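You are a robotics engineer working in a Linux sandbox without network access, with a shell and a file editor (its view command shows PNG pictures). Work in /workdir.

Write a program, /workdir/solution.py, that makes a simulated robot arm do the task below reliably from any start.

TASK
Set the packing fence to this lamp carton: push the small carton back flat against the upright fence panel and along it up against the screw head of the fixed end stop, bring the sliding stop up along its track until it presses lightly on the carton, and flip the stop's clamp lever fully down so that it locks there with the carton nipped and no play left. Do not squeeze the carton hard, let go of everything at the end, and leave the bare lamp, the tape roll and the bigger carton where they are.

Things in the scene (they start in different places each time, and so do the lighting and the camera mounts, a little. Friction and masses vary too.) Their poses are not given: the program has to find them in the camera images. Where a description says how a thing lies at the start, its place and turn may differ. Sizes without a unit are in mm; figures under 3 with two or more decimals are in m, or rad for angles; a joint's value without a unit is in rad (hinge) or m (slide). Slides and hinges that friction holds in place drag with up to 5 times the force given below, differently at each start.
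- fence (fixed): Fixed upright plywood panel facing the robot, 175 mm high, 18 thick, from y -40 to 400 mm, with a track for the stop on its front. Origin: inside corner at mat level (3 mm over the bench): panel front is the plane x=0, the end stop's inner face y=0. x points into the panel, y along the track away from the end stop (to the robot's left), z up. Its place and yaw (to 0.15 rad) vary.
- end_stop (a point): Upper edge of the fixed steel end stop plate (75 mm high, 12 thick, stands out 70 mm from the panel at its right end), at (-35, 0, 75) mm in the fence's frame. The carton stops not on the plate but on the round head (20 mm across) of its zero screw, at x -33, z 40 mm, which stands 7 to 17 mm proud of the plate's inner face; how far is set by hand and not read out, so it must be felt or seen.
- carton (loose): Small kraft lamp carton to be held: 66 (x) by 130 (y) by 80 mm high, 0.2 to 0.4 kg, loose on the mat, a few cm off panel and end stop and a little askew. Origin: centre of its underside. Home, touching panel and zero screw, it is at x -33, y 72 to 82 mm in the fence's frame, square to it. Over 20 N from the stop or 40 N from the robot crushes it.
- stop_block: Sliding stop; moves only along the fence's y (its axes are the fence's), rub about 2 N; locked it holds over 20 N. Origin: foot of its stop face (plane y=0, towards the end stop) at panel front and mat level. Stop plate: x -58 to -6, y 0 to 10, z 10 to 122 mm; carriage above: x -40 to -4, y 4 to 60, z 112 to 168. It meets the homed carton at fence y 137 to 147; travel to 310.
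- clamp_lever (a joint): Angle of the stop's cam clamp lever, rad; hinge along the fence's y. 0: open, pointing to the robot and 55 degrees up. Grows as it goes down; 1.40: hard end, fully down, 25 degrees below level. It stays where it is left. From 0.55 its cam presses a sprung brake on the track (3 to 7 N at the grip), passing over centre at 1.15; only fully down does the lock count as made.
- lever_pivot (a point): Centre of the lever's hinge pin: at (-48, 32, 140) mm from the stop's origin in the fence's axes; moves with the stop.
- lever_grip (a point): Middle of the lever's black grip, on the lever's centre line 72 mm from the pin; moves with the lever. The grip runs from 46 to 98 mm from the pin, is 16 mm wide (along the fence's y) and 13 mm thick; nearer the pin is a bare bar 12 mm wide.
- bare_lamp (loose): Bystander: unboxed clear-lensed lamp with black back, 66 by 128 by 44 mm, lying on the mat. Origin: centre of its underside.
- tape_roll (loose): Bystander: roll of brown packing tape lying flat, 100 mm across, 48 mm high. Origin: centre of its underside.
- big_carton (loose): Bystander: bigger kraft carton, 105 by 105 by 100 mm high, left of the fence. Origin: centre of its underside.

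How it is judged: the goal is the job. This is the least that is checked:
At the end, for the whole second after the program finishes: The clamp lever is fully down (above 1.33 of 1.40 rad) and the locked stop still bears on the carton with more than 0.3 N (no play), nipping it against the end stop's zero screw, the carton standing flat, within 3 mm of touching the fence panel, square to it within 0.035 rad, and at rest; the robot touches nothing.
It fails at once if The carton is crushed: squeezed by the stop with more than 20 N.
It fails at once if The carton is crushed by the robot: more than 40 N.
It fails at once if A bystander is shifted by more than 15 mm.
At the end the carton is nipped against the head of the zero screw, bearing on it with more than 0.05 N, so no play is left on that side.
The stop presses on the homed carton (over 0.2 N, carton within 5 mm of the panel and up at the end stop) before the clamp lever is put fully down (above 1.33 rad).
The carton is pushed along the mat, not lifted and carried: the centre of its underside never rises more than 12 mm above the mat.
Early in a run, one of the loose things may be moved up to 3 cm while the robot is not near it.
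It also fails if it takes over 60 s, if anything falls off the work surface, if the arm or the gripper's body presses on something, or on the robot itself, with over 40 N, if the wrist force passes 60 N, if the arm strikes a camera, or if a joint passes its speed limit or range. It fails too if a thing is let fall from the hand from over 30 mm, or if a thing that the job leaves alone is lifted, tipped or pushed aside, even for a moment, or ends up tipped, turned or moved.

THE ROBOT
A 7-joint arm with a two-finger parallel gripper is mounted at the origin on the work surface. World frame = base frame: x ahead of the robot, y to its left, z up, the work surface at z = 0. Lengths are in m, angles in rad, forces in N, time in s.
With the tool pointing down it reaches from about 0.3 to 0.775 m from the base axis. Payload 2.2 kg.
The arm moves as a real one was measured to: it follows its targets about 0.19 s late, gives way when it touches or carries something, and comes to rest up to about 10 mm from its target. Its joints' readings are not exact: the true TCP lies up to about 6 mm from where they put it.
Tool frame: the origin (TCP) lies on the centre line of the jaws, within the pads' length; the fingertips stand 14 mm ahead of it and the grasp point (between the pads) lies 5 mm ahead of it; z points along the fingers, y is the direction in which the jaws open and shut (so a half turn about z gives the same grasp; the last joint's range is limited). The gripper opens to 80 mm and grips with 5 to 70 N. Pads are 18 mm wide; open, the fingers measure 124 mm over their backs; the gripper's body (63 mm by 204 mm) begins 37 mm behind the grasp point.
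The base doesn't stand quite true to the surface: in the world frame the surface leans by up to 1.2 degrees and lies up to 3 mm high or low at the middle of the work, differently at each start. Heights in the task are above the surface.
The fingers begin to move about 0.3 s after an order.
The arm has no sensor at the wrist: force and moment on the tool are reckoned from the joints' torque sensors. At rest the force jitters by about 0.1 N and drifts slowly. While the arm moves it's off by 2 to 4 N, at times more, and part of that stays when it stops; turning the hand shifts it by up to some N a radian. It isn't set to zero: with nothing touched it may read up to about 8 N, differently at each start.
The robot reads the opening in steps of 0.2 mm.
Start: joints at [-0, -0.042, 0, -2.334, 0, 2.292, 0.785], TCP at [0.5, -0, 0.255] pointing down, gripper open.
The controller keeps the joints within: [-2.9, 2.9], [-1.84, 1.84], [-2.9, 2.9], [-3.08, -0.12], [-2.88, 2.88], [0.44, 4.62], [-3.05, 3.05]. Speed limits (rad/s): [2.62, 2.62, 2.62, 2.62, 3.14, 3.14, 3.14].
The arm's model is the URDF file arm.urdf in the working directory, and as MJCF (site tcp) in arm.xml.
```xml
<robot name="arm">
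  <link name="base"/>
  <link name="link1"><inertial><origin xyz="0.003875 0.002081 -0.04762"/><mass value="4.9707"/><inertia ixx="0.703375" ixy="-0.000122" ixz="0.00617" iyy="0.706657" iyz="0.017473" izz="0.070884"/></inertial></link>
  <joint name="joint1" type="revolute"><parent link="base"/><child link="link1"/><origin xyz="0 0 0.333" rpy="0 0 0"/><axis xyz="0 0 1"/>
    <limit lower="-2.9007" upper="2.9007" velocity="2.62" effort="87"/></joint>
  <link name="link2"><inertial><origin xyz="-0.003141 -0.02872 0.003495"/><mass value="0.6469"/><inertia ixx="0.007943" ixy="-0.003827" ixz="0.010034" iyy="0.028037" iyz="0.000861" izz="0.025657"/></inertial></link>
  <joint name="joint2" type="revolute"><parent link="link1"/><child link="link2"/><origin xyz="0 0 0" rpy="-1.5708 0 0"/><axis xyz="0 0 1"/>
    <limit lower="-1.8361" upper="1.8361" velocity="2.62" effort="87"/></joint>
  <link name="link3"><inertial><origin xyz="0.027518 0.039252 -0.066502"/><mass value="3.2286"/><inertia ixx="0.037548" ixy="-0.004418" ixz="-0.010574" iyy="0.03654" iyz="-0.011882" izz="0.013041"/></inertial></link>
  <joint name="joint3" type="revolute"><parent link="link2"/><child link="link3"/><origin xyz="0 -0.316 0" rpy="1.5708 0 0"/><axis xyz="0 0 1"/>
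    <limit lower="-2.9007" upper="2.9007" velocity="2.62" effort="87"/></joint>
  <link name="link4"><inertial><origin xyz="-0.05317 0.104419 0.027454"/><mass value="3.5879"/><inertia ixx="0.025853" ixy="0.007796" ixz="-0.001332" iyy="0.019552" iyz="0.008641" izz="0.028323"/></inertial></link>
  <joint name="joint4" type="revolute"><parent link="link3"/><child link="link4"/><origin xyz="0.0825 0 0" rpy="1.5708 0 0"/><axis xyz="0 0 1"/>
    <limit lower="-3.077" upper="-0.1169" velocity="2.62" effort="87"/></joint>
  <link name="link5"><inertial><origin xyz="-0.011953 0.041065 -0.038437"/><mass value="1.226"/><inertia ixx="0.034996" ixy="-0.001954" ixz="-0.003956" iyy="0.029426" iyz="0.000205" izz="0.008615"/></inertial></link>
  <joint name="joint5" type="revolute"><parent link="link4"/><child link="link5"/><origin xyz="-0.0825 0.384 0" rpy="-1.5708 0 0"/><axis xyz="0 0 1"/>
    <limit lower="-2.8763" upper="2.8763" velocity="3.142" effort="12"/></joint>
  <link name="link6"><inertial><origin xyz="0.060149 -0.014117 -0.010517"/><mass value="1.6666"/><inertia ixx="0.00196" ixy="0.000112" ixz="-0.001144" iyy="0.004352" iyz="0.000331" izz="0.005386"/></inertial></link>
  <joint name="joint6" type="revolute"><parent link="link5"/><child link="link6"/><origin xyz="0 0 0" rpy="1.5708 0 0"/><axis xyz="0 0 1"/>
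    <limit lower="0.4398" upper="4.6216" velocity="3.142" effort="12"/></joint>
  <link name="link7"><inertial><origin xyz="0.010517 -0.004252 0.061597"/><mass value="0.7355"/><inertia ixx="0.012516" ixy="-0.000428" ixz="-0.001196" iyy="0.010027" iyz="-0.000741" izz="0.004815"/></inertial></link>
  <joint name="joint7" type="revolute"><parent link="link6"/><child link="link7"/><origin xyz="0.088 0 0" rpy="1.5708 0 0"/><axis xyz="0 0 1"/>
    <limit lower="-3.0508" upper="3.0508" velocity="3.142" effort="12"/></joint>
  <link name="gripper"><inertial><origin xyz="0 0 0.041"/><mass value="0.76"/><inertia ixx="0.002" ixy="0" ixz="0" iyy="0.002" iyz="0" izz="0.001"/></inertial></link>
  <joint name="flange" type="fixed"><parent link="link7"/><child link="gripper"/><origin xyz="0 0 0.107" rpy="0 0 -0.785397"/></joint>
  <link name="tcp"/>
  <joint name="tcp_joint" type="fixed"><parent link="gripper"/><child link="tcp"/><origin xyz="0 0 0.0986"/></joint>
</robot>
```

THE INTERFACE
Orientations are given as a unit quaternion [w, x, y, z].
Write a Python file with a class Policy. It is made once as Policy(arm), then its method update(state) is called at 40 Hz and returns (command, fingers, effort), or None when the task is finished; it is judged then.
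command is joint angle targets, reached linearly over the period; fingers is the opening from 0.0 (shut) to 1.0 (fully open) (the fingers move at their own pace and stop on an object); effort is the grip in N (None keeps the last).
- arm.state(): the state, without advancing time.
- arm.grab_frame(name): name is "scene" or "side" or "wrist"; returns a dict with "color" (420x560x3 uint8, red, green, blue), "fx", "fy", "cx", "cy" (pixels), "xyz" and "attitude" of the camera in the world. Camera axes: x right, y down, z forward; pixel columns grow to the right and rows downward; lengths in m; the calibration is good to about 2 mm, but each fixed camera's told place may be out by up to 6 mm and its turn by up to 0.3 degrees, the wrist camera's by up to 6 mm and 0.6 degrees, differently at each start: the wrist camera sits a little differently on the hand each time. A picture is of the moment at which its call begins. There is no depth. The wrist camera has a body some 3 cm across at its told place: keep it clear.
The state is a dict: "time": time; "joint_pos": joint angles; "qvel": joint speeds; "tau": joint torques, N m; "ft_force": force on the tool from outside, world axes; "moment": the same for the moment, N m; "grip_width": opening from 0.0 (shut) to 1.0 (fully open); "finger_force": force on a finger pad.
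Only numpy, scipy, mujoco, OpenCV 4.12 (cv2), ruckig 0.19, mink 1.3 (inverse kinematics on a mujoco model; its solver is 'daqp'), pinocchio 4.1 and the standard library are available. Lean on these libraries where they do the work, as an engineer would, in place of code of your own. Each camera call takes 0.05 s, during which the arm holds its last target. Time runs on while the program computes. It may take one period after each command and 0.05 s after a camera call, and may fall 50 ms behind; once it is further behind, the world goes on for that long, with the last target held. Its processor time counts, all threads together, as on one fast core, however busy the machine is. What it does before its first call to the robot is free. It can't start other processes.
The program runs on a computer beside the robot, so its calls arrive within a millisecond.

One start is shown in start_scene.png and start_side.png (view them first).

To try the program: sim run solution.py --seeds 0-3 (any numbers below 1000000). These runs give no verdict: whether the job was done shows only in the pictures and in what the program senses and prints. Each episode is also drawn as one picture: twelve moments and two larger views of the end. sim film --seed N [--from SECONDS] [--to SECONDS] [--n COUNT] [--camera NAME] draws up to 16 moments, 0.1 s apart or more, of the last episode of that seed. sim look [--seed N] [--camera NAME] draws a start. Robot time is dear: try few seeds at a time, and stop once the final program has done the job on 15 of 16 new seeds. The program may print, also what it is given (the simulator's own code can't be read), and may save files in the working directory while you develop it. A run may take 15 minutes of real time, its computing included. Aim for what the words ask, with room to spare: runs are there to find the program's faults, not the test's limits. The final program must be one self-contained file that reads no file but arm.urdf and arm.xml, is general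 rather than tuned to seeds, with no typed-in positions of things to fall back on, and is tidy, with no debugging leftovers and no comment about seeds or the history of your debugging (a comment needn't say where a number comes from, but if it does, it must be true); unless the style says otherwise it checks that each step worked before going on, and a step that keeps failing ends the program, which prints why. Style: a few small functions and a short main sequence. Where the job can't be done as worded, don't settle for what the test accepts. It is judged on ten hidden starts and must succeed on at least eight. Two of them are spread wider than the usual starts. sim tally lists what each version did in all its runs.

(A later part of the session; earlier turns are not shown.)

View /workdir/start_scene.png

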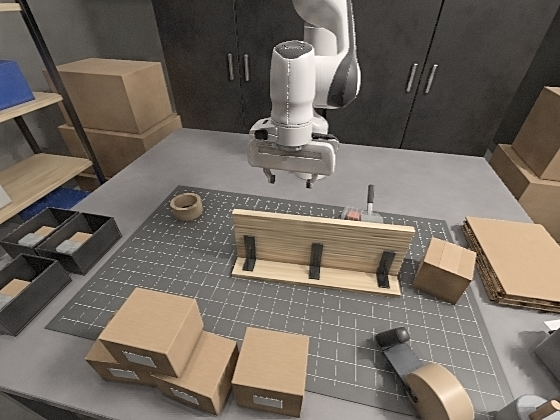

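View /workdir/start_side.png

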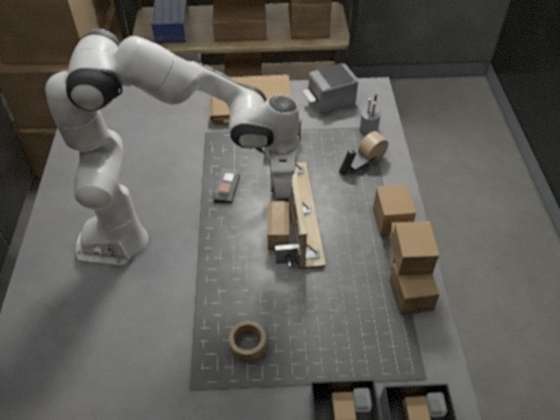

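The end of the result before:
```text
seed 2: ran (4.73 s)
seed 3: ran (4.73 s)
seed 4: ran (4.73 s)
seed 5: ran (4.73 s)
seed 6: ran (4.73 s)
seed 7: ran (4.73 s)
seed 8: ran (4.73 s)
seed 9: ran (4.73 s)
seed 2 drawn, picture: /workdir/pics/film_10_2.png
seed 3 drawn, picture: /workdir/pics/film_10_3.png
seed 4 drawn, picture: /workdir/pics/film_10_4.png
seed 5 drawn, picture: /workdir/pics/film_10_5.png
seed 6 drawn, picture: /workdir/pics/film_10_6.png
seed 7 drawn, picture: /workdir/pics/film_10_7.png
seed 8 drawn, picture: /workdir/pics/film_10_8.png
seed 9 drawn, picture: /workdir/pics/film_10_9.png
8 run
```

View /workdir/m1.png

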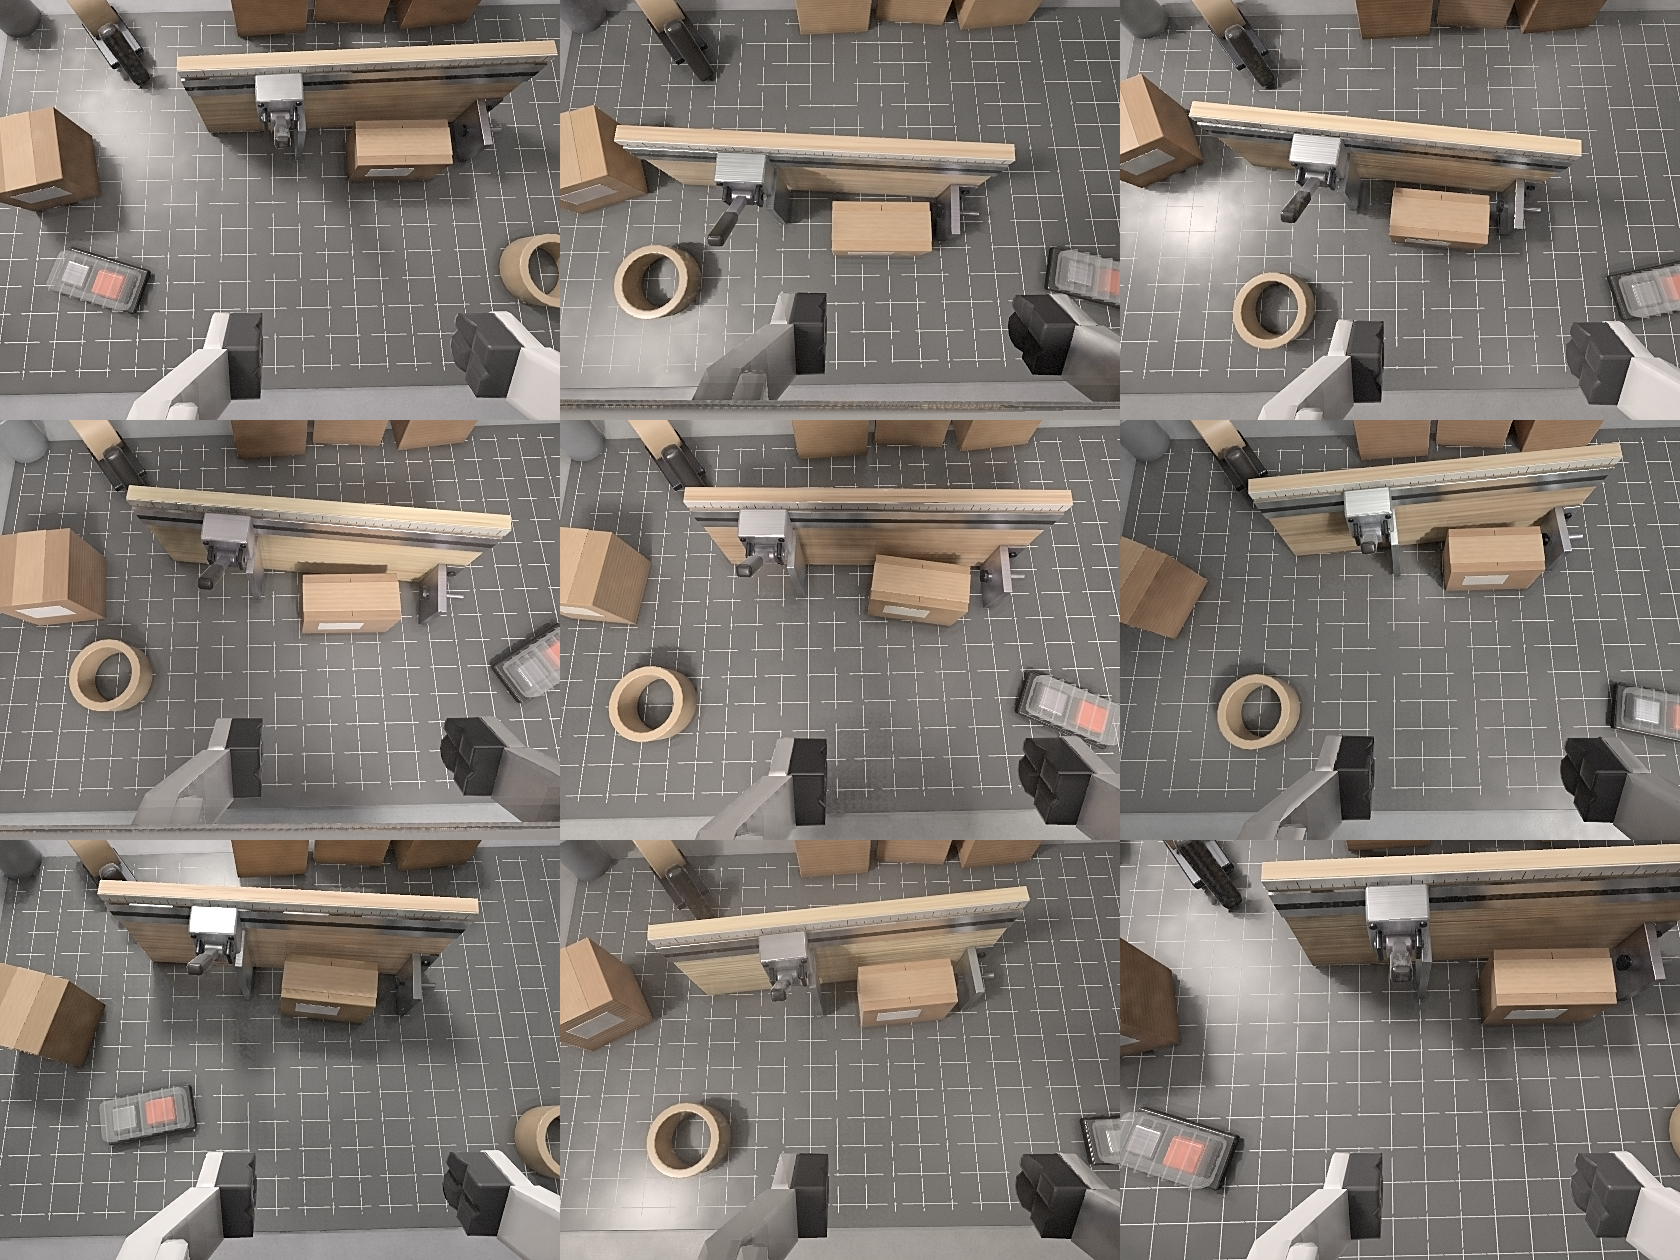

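```bash
cd /workdir; cat > dev/vision.py <<'EOF'
# ---------------------------------------------------------------- geometry
def pose(x, y, z, yaw=0.0, pitch=0.0, roll=0.0):
    """Homogeneous transform; broadcasts over arrays of arguments."""
    v = np.stack(np.broadcast_arrays(x, y, z, yaw, pitch, roll), -1).astype(float)
    T = np.zeros(v.shape[:-1] + (4, 4))
    T[..., :3, :3] = Rotation.from_euler("ZYX", v[..., 3:]).as_matrix()
    T[..., :3, 3], T[..., 3, 3] = v[..., :3], 1
    return T


def apply(T, points):
    """Points through one transform, or through each of a stack of them."""
    points = np.asarray(points, float)
    moved = points.reshape(-1, 3) @ np.swapaxes(T[..., :3, :3], -1, -2) + T[..., None, :3, 3]
    return moved.reshape(T.shape[:-2] + points.shape)


def outline(*corners):
    """Edges (m) of a chain of corners (mm)."""
    return list(np.stack([corners[:-1], corners[1:]], 1) / 1000)


def rectangle(x0, x1, y0, y1, z):
    return outline((x0, y0, z), (x1, y0, z), (x1, y1, z), (x0, y1, z), (x0, y0, z))


FENCE_EDGES = np.array(rectangle(0, 18, -40, 400, 175)
                       + outline((0, -40, 110), (0, -40, 10))
                       + outline((0, 400, 110), (0, 400, 0), (0, 330, 0)))
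CARTON_EDGES = np.array(rectangle(-33, 33, -65, 65, 80)
                        + outline((-33, -65, 80), (-33, -65, 0), (-33, 65, 0), (-33, 65, 80)))
STOP_EDGES = np.array(rectangle(-40, -4, 4, 60, 168))
GRIP_EDGES = np.array(rectangle(-98, -46, -8, 8, 0))
PIVOT = np.array([-0.048, 0.032, 0.140])
LEVER_RISE = np.radians(55)


# ------------------------------------------------------------------ vision
class View:
    """One wrist picture, as channels of log brightness and two log colour ratios."""

    def __init__(self, frame):
        self.frame = frame
        self.turn = Rotation.from_quat(frame["attitude"], scalar_first=True).as_matrix()
        no_grid = cv2.morphologyEx(frame["color"], cv2.MORPH_OPEN, np.ones((3, 3), np.uint8))
        r, g, b = cv2.split(np.log(cv2.GaussianBlur(no_grid.astype(np.float32), (0, 0), 0.8) + 20))
        self.channels = cv2.merge([g, r - b, r - g])

    def project(self, points):
        f = self.frame
        p = (points - f["xyz"]) @ self.turn
        return p[..., :2] / p[..., 2:] * (f["fx"], f["fy"]) + (f["cx"], f["cy"])

    def contrast(self, edges, shifts, half, weights, samples=6):
        """Mean step across each edge, shifted along its normal by each of shifts (pixels)."""
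        a, b = np.moveaxis(self.project(edges).astype(np.float32), -2, 0)
        normal = (b - a)[..., ::-1] * np.float32([1, -1])
        normal /= np.linalg.norm(normal, axis=-1, keepdims=True) + 1e-6
        along = np.linspace(0.1, 0.9, samples, dtype=np.float32)[:, None, None]
        mid = (a[..., None, None, :] + along * (b - a)[..., None, None, :]
               + np.float32(shifts)[:, None] * normal[..., None, None, :])
        side = half * normal[..., None, None, :]
        step = np.nan_to_num(self.sample(mid + side) - self.sample(mid - side))
        return np.linalg.norm(step.mean(-3) * weights, axis=-1), (a + b) / 2, normal

    def sample(self, pixels):
        values = cv2.remap(self.channels, pixels.reshape(len(pixels), -1, 2), None,
                           cv2.INTER_LINEAR, borderValue=(np.nan,) * 3)
        return values.reshape(pixels.shape[:-1] + (3,))


def search(view, place, edges, axes, weights, half=3.0):
    """The grid point at which the edges, put there by place(), have the most contrast."""
    grid = np.stack(np.meshgrid(*axes), -1).reshape(-1, len(axes))
    score = np.concatenate([
        np.sqrt(view.contrast(apply(place(*part.T), edges), [0], half, weights)[0]).mean((1, 2))
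        for part in np.array_split(grid, 1 + len(grid) // 2000)])
    return grid[score.argmax()]


def refine(view, place, edges, guess, spread, weights):
    """Least-squares fit of edges to the picture: parameters, and the share of edges matched."""
    pieces = []
    for a, b in edges:
        knots = np.linspace(a, b, 2 + int(np.linalg.norm(b - a) / 0.025))
        pieces += zip(knots[:-1], knots[1:])
    pieces, params = np.array(pieces), np.array(guess, float)
    for reach in (7, 4, 2.5):
        shifts = np.arange(-reach, reach + 0.1, 0.25)
        step, mid, normal = view.contrast(apply(place(*params), pieces), shifts, 1.0, weights, 10)
        best = (step * (1 - 0.4 * (shifts / reach) ** 2)).argmax(1)
        found = mid + shifts[best, None] * normal
        trust = np.minimum(step.max(1) / 0.1, 1)

        def misses(p):
            return ((view.project(apply(place(*p), pieces)).mean(1) - found) * normal).sum(1)

        params = least_squares(lambda p: np.r_[trust * misses(p), 0.5 * (p - guess) / spread],
                               params, loss="cauchy", f_scale=0.8, x_scale=spread, max_nfev=15).x
    return params, np.mean((abs(misses(params)) < 1.5) & (trust > 0.4))


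WOOD, CARD, METAL = np.float32([0.1, 1, 0]), np.float32([0.4, 1, 2]), np.float32([1, 1, 0])


def find_fence(view, guess=None):
    if guess is None:
        axes = np.arange(0.40, 0.74, 0.006), np.arange(-0.38, 0.04, 0.01), np.arange(-0.24, 0.25, 0.02)
        x, y, yaw = search(view, lambda x, y, yaw: pose(x, y, 0.003, yaw), FENCE_EDGES, axes, WOOD, 4.0)
        guess = x, y, 0.003, yaw, 0, 0
    return refine(view, pose, FENCE_EDGES, guess, np.array([.02, .02, .01, .05, .01, .01]), WOOD)


def find_carton(view, fence):
    def place(x, y, yaw):
        return fence @ pose(x, y, 0, yaw)
    axes = np.arange(-0.14, -0.028, 0.004), np.arange(0.062, 0.18, 0.004), np.arange(-0.4, 0.41, 0.05)
    guess = search(view, place, CARTON_EDGES, axes, CARD)
    return refine(view, place, CARTON_EDGES, guess, np.array([.02, .02, .2]), CARD)


def find_stop(view, fence):
    def place(y):
        return fence @ pose(0, y, 0)
    guess = search(view, place, STOP_EDGES, [np.arange(0.12, 0.32, 0.001)], METAL, 2.0)
    return refine(view, place, STOP_EDGES, guess, np.array([.02]), METAL)
EOF
cat > dev/vt.py <<'EOF'
import numpy as np,cv2,pickle,glob,time
from scipy.spatial.transform import Rotation
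from scipy.optimize import least_squares
exec(open('dev/vision.py').read())
np.set_printoptions(precision=4,suppress=True,linewidth=170)
def draw(v,items,Z=2):
    im=cv2.resize(v.frame['color'][...,::-1],None,fx=Z,fy=Z,interpolation=cv2.INTER_CUBIC)
    for T,E in items:
        for a,b in (v.project(apply(T,E))+.5)*Z-.5: cv2.line(im,tuple(int(x*16) for x in a),tuple(int(x*16) for x in b),(0,255,0),1,cv2.LINE_AA,4)
    return im
if __name__=='__main__':
  ims=[]
  for fn in sorted(glob.glob('data/sv_*')):
    fr=pickle.load(open(fn,'rb'))[1]; g=None
    for n,f,st in fr:
        t=time.process_time(); v=View(f); g,q=find_fence(v,g); F=pose(*g); t1=time.process_time(); c,qc=find_carton(v,F); s,qs=find_stop(v,F)
        print(g,round(q,2),c,round(qc,2),s,round(qs,2),round(t1-t,2),round(time.process_time()-t1,2))
        ims.append(draw(v,[(F,FENCE_EDGES),(F@pose(c[0],c[1],0,c[2]),CARTON_EDGES),(F@pose(0,s[0],0),STOP_EDGES)])[:520])
  I=ims[::2]; cv2.imwrite('m1.png',np.vstack([np.hstack(I[i:i+2]) for i in(0,2,4,6)]))
EOF
python3 dev/vt.py
```

View /workdir/m1.png

```text
[ 0.6396 -0.2578  0.0138  0.0505 -0.012  -0.0045] 0.88 [-0.0628  0.1165 -0.036 ] 0.91 [0.2534] 0.7 0.39 0.1
[ 0.6293 -0.2667  0.0389  0.0627 -0.0853  0.0112] 0.71 [-0.0563  0.1419 -0.0061] 0.78 [0.2691] 0.8 0.03 0.11
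[ 0.5104 -0.1243  0.0144 -0.0514 -0.0008  0.0003] 0.75 [-0.0627  0.0929  0.0522] 1.0 [0.2256] 0.7 0.41 0.1
[ 0.507  -0.1127  0.0362 -0.0711 -0.0481 -0.0484] 0.78 [-0.0592  0.0771  0.0616] 0.81 [0.2042] 0.8 0.02 0.1
[ 0.5218 -0.1347  0.0102 -0.1095 -0.017  -0.0024] 0.94 [-0.0642  0.1005  0.0149] 0.97 [0.2209] 0.7 0.4 0.11
[ 0.5177 -0.1226  0.0343 -0.1347 -0.071  -0.0576] 0.86 [-0.0599  0.0842  0.0723] 0.78 [0.1956] 0.5 0.03 0.11
[ 0.585  -0.2014  0.0179 -0.0518 -0.1022  0.0657] 0.84 [-0.0675  0.1334  0.0763] 0.78 [0.2596] 0.6 0.4 0.1
[ 0.5846 -0.205   0.0132 -0.0422 -0.091   0.0665] 0.82 [-0.0657  0.1385  0.081 ] 0.81 [0.263] 1.0 0.02 0.11
[ 0.5972 -0.1977  0.0189 -0.0072 -0.0049  0.0027] 0.86 [-0.0607  0.1146 -0.1314] 0.91 [0.277] 0.7 0.41 0.11
[ 0.5992 -0.1987  0.0177  0.0006 -0.0164  0.0098] 0.84 [-0.0613  0.1176 -0.1426] 0.81 [0.2786] 0.8 0.03 0.11
[ 0.6568 -0.1981  0.0133  0.1077  0.0044  0.0006] 0.92 [-0.0585  0.0967 -0.078 ] 0.91 [0.2325] 0.5 0.38 0.11
[ 0.6568 -0.1965  0.0121  0.1045  0.0023 -0.0063] 0.71 [-0.0578  0.0957 -0.0757] 1.0 [0.2317] 0.7 0.03 0.09
[ 0.6203 -0.1616  0.016  -0.0584 -0.0453  0.0006] 0.86 [-0.0517  0.1154 -0.0564] 0.94 [0.2307] 1.0 0.37 0.1
[ 0.6208 -0.1607  0.0159 -0.0581 -0.0397 -0.0087] 0.76 [-0.0519  0.1157 -0.0537] 1.0 [0.2303] 1.0 0.02 0.1
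[ 0.6282 -0.1589  0.018   0.1258 -0.0198  0.0012] 0.84 [-0.0507  0.0998 -0.0096] 0.88 [0.2202] 0.5 0.35 0.1
[ 0.6359 -0.1625  0.0161  0.1568 -0.07    0.046 ] 0.84 [-0.0535  0.1112 -0.0313] 0.88 [0.2871] 0.5 0.03 0.1
```

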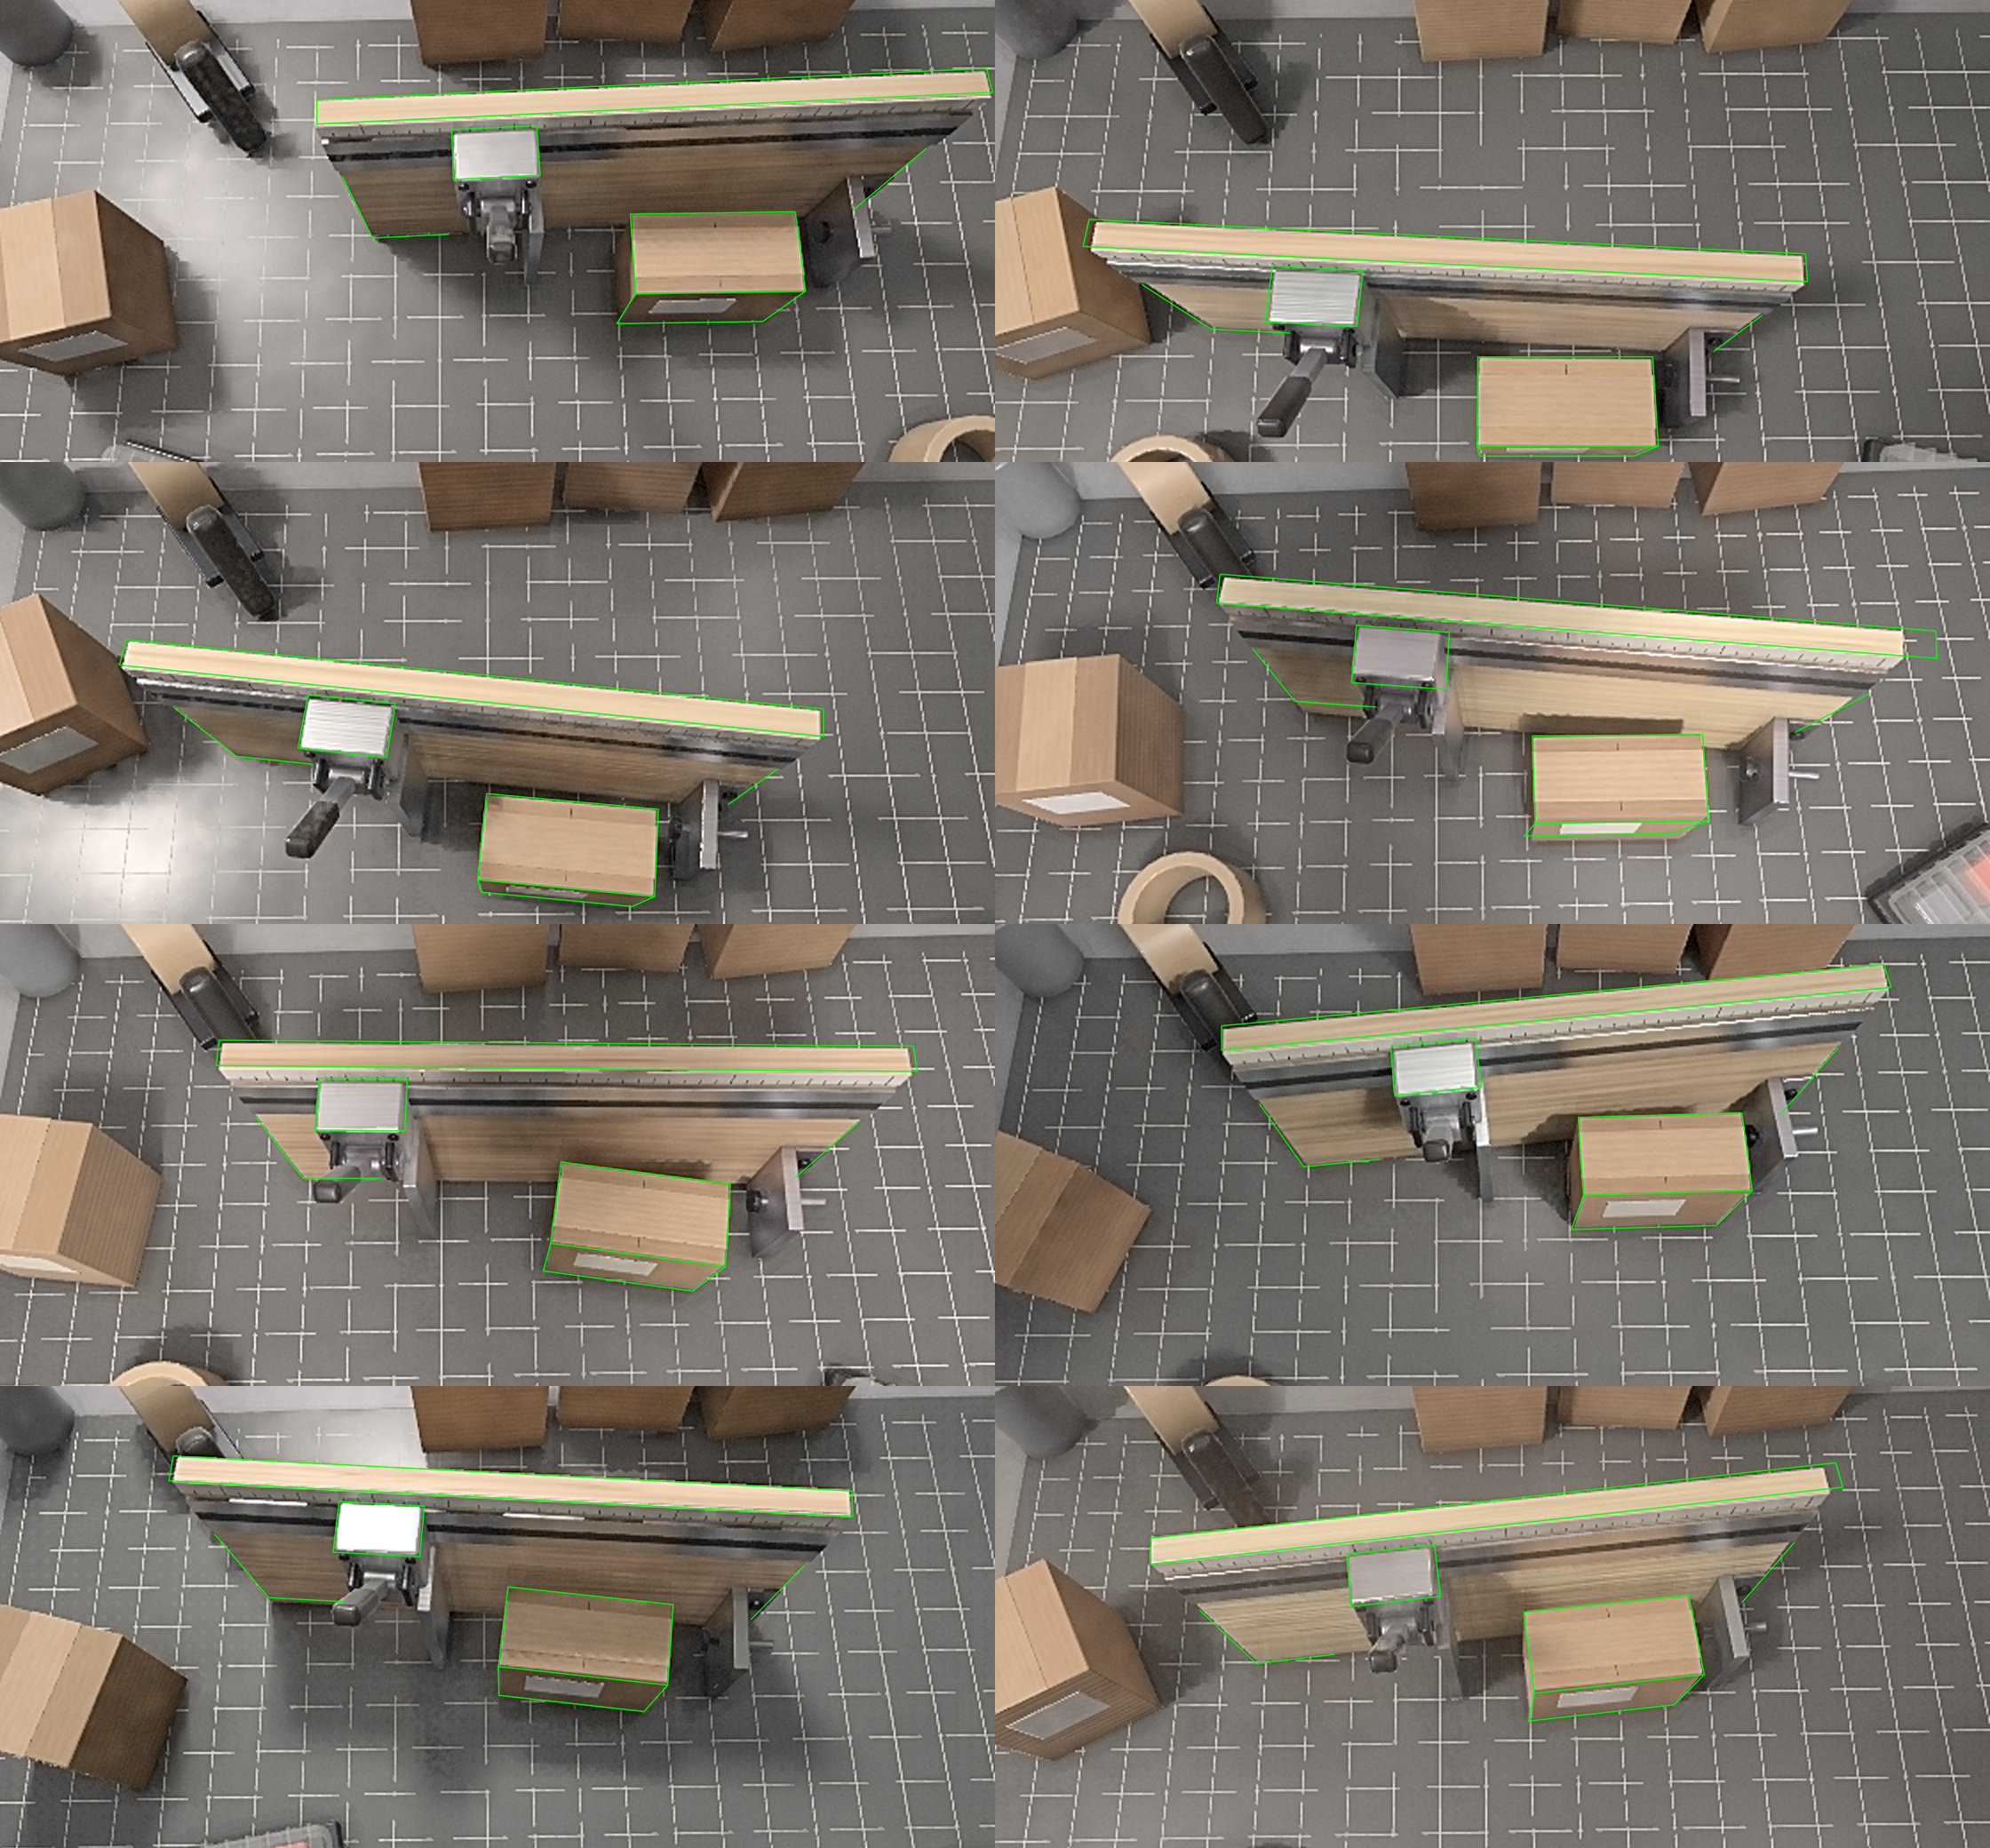

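```bash
cd /workdir; python3 - <<'EOF'
import pickle,glob,cv2,numpy as np
im=[pickle.load(open(f,'rb'))[1] for f in sorted(glob.glob('data/sv_*'))]
a=im[3][0][1]['color'][50:230,110:530,::-1]; b=im[0][0][1]['color'][20:200,140:560,::-1]
cv2.imwrite('m1.png',cv2.resize(np.vstack([a,b]),None,fx=4,fy=4,interpolation=cv2.INTER_NEAREST))
print(im[3][0][1]['color'][72:112,340])
EOF
```

View /workdir/m1.png

```text
[[ 95  89  84]
 [ 93  86  81]
 [ 93  86  81]
 [ 90  84  79]
 [ 91  85  80]
 [ 83  76  71]
 [ 89  82  76]
 [ 87  79  71]
 [ 80  70  59]
 [111  98  82]
 [227 212 190]
 [230 213 186]
 [225 206 176]
 [222 202 171]
 [222 202 170]
 [228 208 176]
 [226 206 173]
 [223 202 170]
 [224 203 171]
 [230 209 176]
 [229 208 177]
 [226 206 176]
 [220 202 175]
 [201 185 162]
 [237 223 206]
 [198 187 173]
 [199 189 177]
 [201 191 179]
 [203 192 180]
 [212 199 185]
 [190 175 160]
 [165 149 134]
 [136 119 104]
 [241 221 206]
 [167 144 129]
 [170 145 127]
 [172 145 126]
 [177 150 131]
 [179 154 136]
 [194 172 156]]
```

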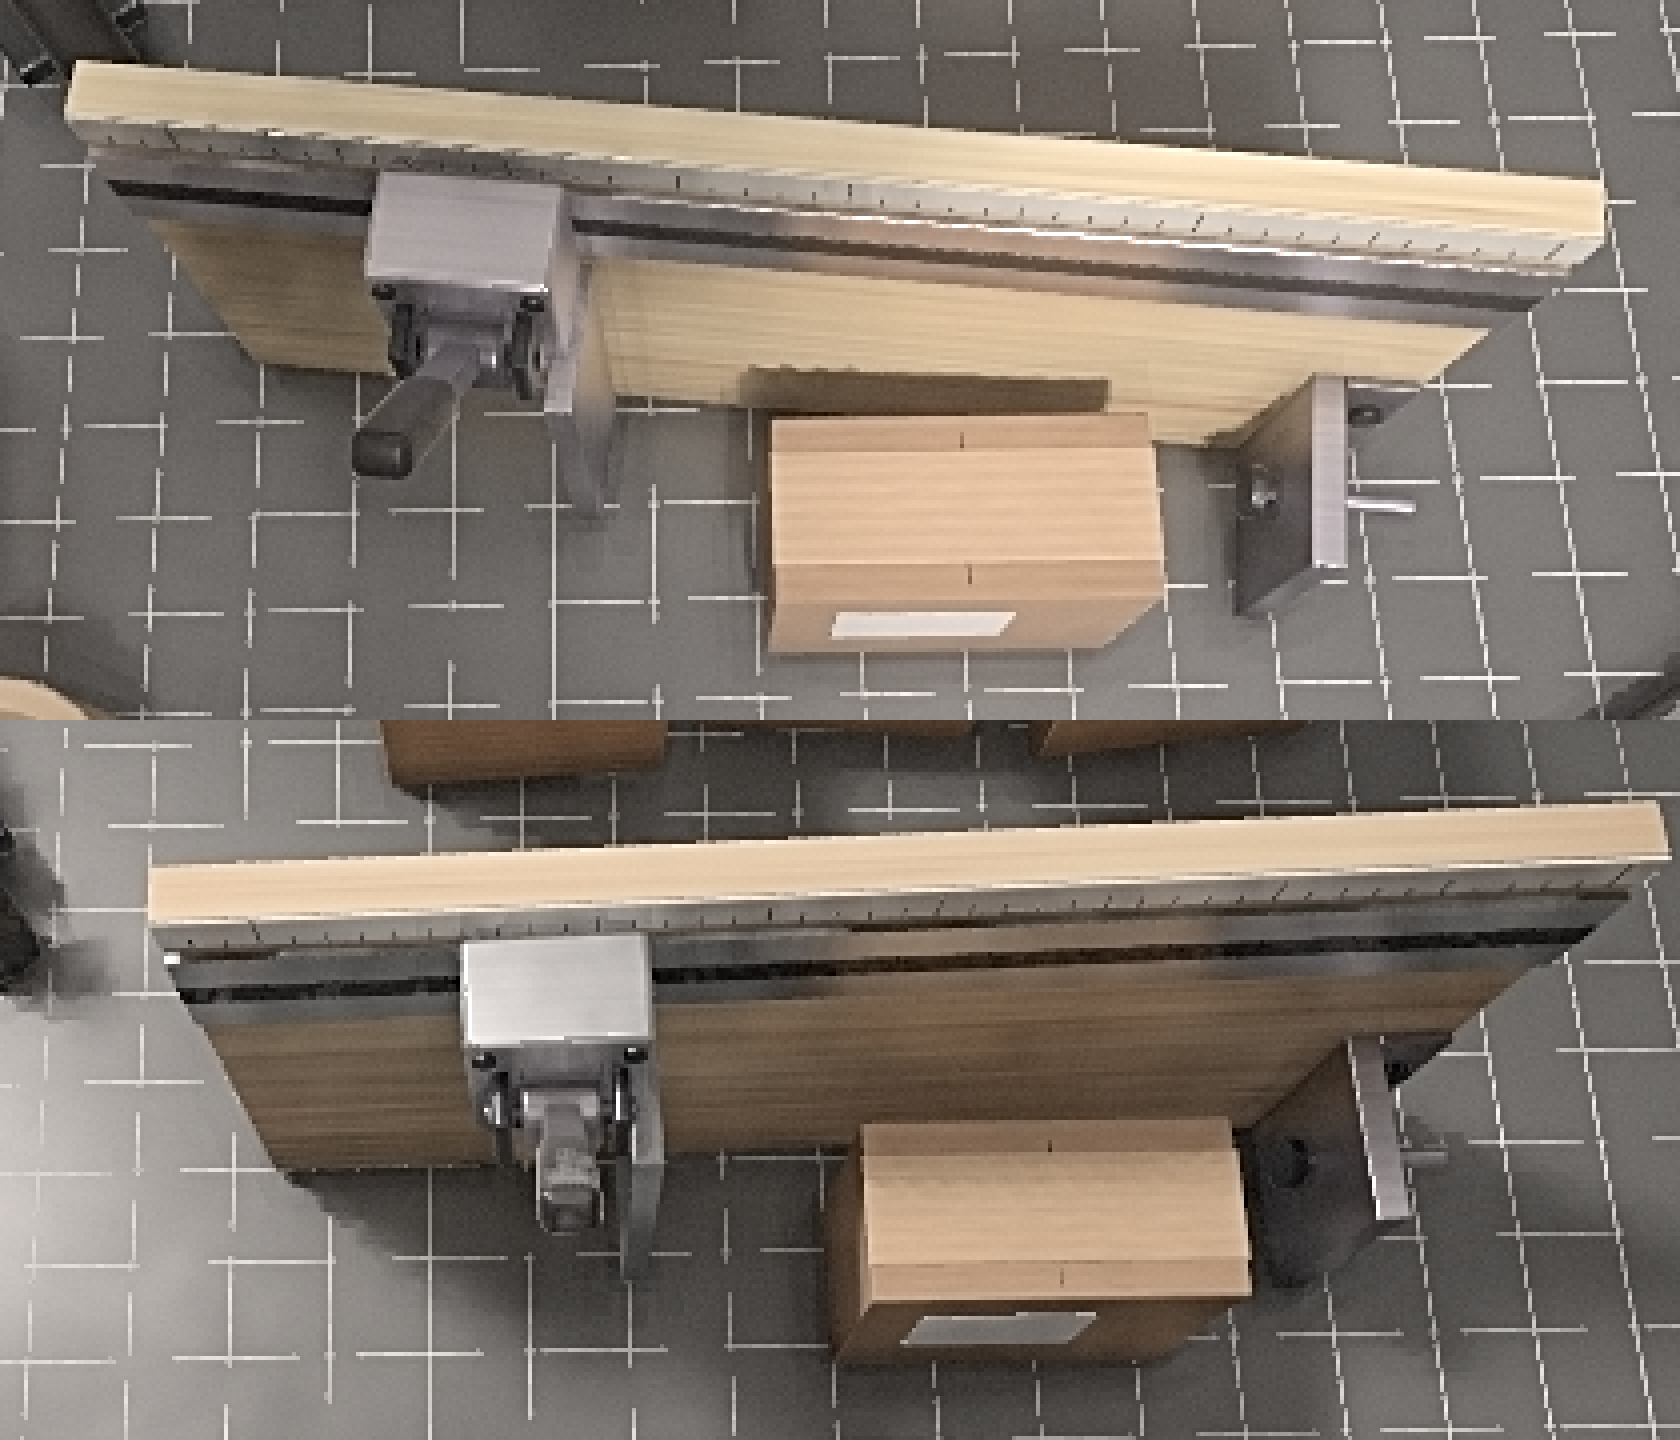

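```bash
cd /workdir; python3 - <<'EOF'
s=open('dev/vision.py').read()
s=s.replace('''        r, g, b = cv2.split(np.log(cv2.GaussianBlur(no_grid.astype(np.float32), (0, 0), 0.8) + 20))
        self.channels = cv2.merge([g, r - b, r - g])
''','''        r, g, b = cv2.split(cv2.GaussianBlur(no_grid.astype(np.float32), (0, 0), 0.7) / 128)
        self.channels = cv2.merge([0.3 * r + 0.6 * g + 0.1 * b, r - b, r - g])
''').replace("log brightness and two log colour ratios","brightness and two colour differences")
s=s.replace('''        params = least_squares(lambda p: np.r_[trust * misses(p), 0.5 * (p - guess) / spread],
                               params, loss="cauchy", f_scale=0.8, x_scale=spread, max_nfev=15).x
''','''        for _ in range(3):
            weight = trust / np.hypot(1, 3 * misses(params) / reach)
            params = least_squares(lambda p: np.r_[weight * misses(p), (p - guess) / spread],
                                   params, x_scale=spread, max_nfev=3).x
''').replace("(7, 4, 2.5)","(7, 4, 2.5, 2)")
s=s.replace("def refine(view, place, edges, guess, spread, weights)","def refine(view, place, edges, guess, spread)").replace("1.0, weights, 10","1.0, SHARP, 10")
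s=s.replace("]), WOOD)","]))").replace("]), CARD)","]))").replace("]), METAL)","]))")
s=s.replace("WOOD, CARD, METAL =","SHARP = np.float32([1, 1.5, 1.5])\nWOOD, CARD, METAL =")
s=s.replace("return refine(view, pose, FENCE_EDGES,","return refine(view, pose, np.r_[FENCE_EDGES, END_STOP_EDGES],")
s=s.replace("CARTON_EDGES = ","END_STOP_EDGES = np.array(outline((-5, 0, 75), (-70, 0, 75), (-70, -12, 75), (-5, -12, 75)))\nCARTON_EDGES = ")
s=s.replace("outline((0, -40, 110), (0, -40, 10))","outline((0, -40, 125), (0, -40, 70))").replace("(0, 400, 110)","(0, 400, 125)")
open('dev/vision.py','w').write(s)
EOF
sed -i 's/(F,FENCE_EDGES),/(F,FENCE_EDGES),(F,END_STOP_EDGES),/' dev/vt.py; python3 dev/vt.py
```

View /workdir/m1.png

```text
[ 0.6395 -0.2568  0.0119  0.0474 -0.0204 -0.0036] 1.0 [-0.0614  0.1149 -0.0338] 0.94 [0.2524] 1.0 0.41 0.12
[ 0.6406 -0.2558  0.0125  0.0497 -0.0307 -0.0035] 0.84 [-0.0619  0.1143 -0.0319] 1.0 [0.2523] 0.9 0.03 0.13
[ 0.5137 -0.1252  0.008  -0.0508 -0.0161  0.0027] 1.0 [-0.0636  0.0933  0.0476] 1.0 [0.2283] 1.0 0.4 0.12
[ 0.5145 -0.1233  0.0088 -0.0486 -0.0259  0.0055] 0.95 [-0.0644  0.0929  0.0401] 1.0 [0.2288] 0.8 0.03 0.12
[ 0.5214 -0.1343  0.0064 -0.1097 -0.0143 -0.002 ] 0.98 [-0.063   0.0998  0.0231] 1.0 [0.222] 0.9 0.41 0.11
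[ 0.5221 -0.1326  0.0064 -0.1084 -0.0214 -0.0022] 0.96 [-0.0636  0.0998  0.02  ] 0.94 [0.2208] 0.8 0.03 0.12
[ 0.5726 -0.1961  0.0097 -0.0929 -0.008  -0.0061] 1.0 [-0.0629  0.1191  0.1057] 0.94 [0.2497] 0.9 0.4 0.12
[ 0.5727 -0.1952  0.0101 -0.0942 -0.0105 -0.0105] 0.95 [-0.063   0.1191  0.1102] 0.97 [0.2493] 1.0 0.03 0.12
[ 0.6054 -0.1917  0.0032 -0.0087  0.0019 -0.0013] 0.91 [-0.0636  0.1051 -0.1405] 0.94 [0.2757] 0.6 0.41 0.12
[ 0.6033 -0.1906  0.0063 -0.0113  0.0046 -0.0044] 0.88 [-0.063   0.1055 -0.1373] 0.91 [0.2754] 0.7 0.04 0.11
[ 0.6597 -0.1988  0.0113  0.107  -0.005  -0.0081] 1.0 [-0.059   0.0959 -0.0785] 1.0 [0.2323] 0.8 0.41 0.12
[ 0.6587 -0.1969  0.0119  0.1029 -0.0049 -0.014 ] 0.81 [-0.0586  0.0953 -0.0735] 1.0 [0.2315] 0.5 0.03 0.12
[ 0.6183 -0.1623  0.0122 -0.0572 -0.017   0.0006] 1.0 [-0.0499  0.1161 -0.0529] 1.0 [0.2334] 0.8 0.4 0.11
[ 0.62   -0.1608  0.0127 -0.0557 -0.0258 -0.002 ] 0.98 [-0.0507  0.1162 -0.056 ] 1.0 [0.2316] 0.8 0.03 0.11
[ 0.6276 -0.1561  0.0114  0.1117 -0.0103 -0.0066] 1.0 [-0.049   0.0955 -0.019 ] 0.91 [0.2181] 0.9 0.4 0.12
[ 0.6267 -0.1546  0.0122  0.1101 -0.0156 -0.0127] 1.0 [-0.0491  0.0945 -0.015 ] 0.97 [0.2163] 0.8 0.03 0.12
```

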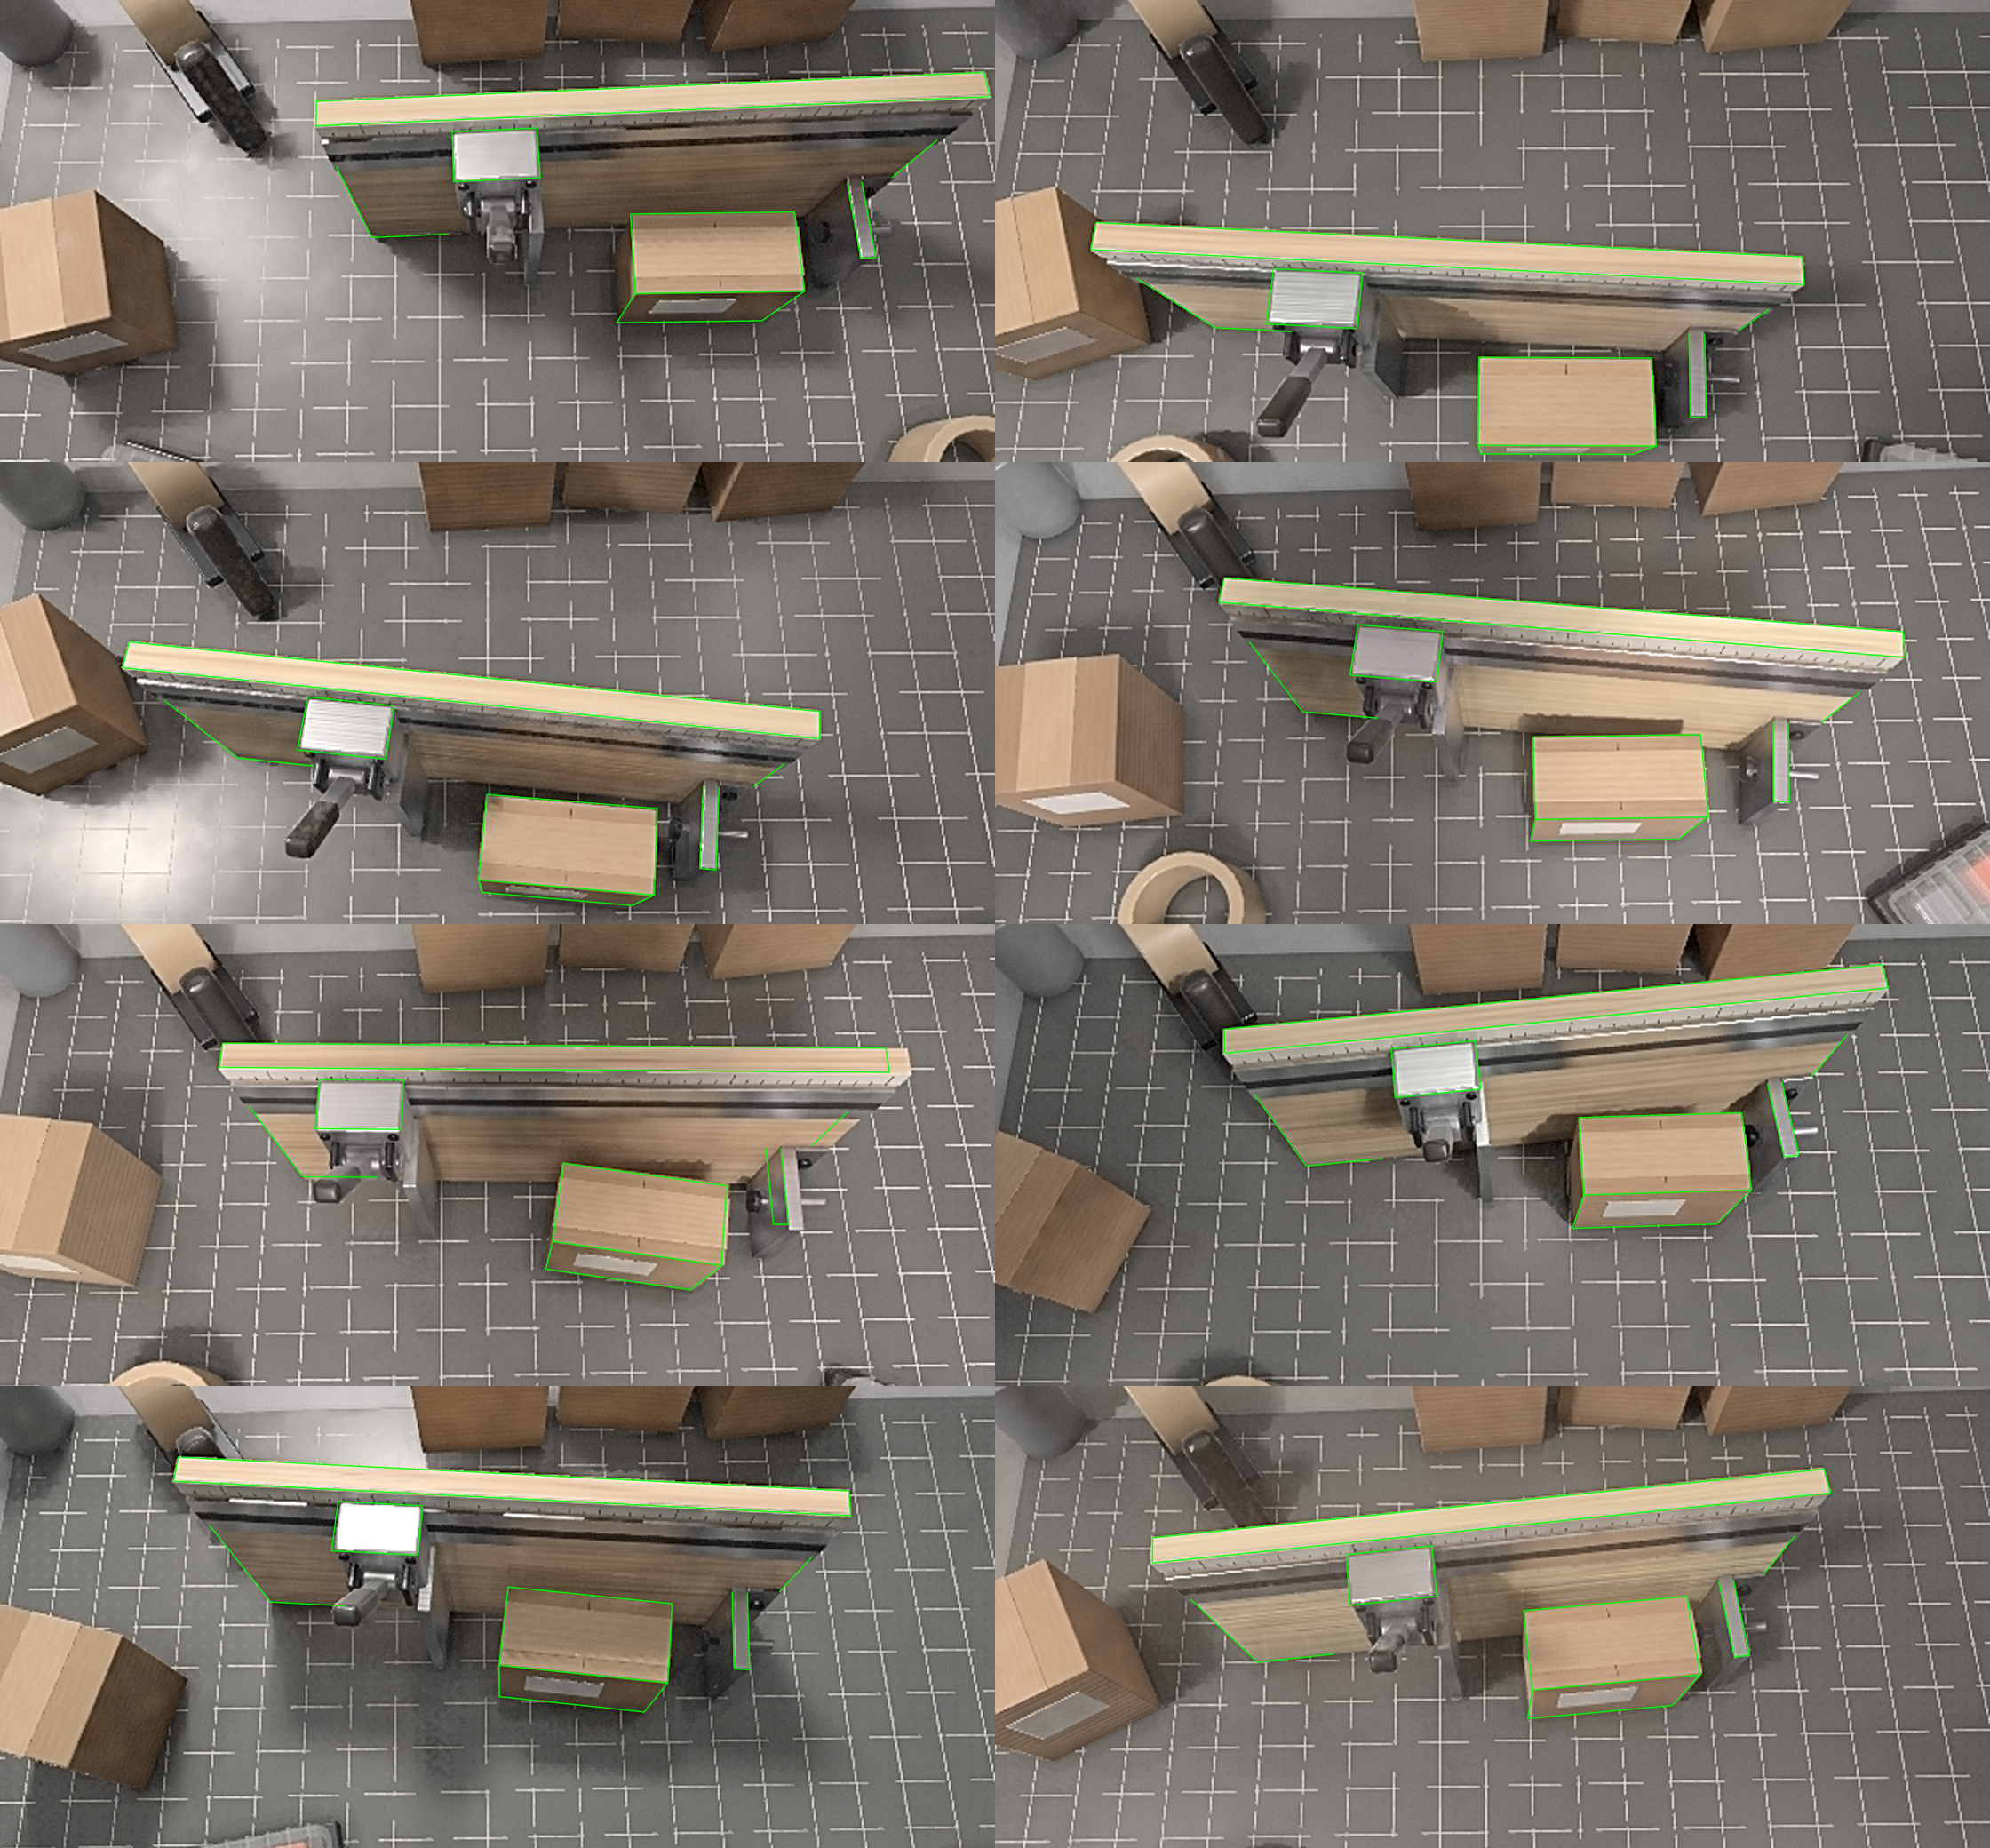

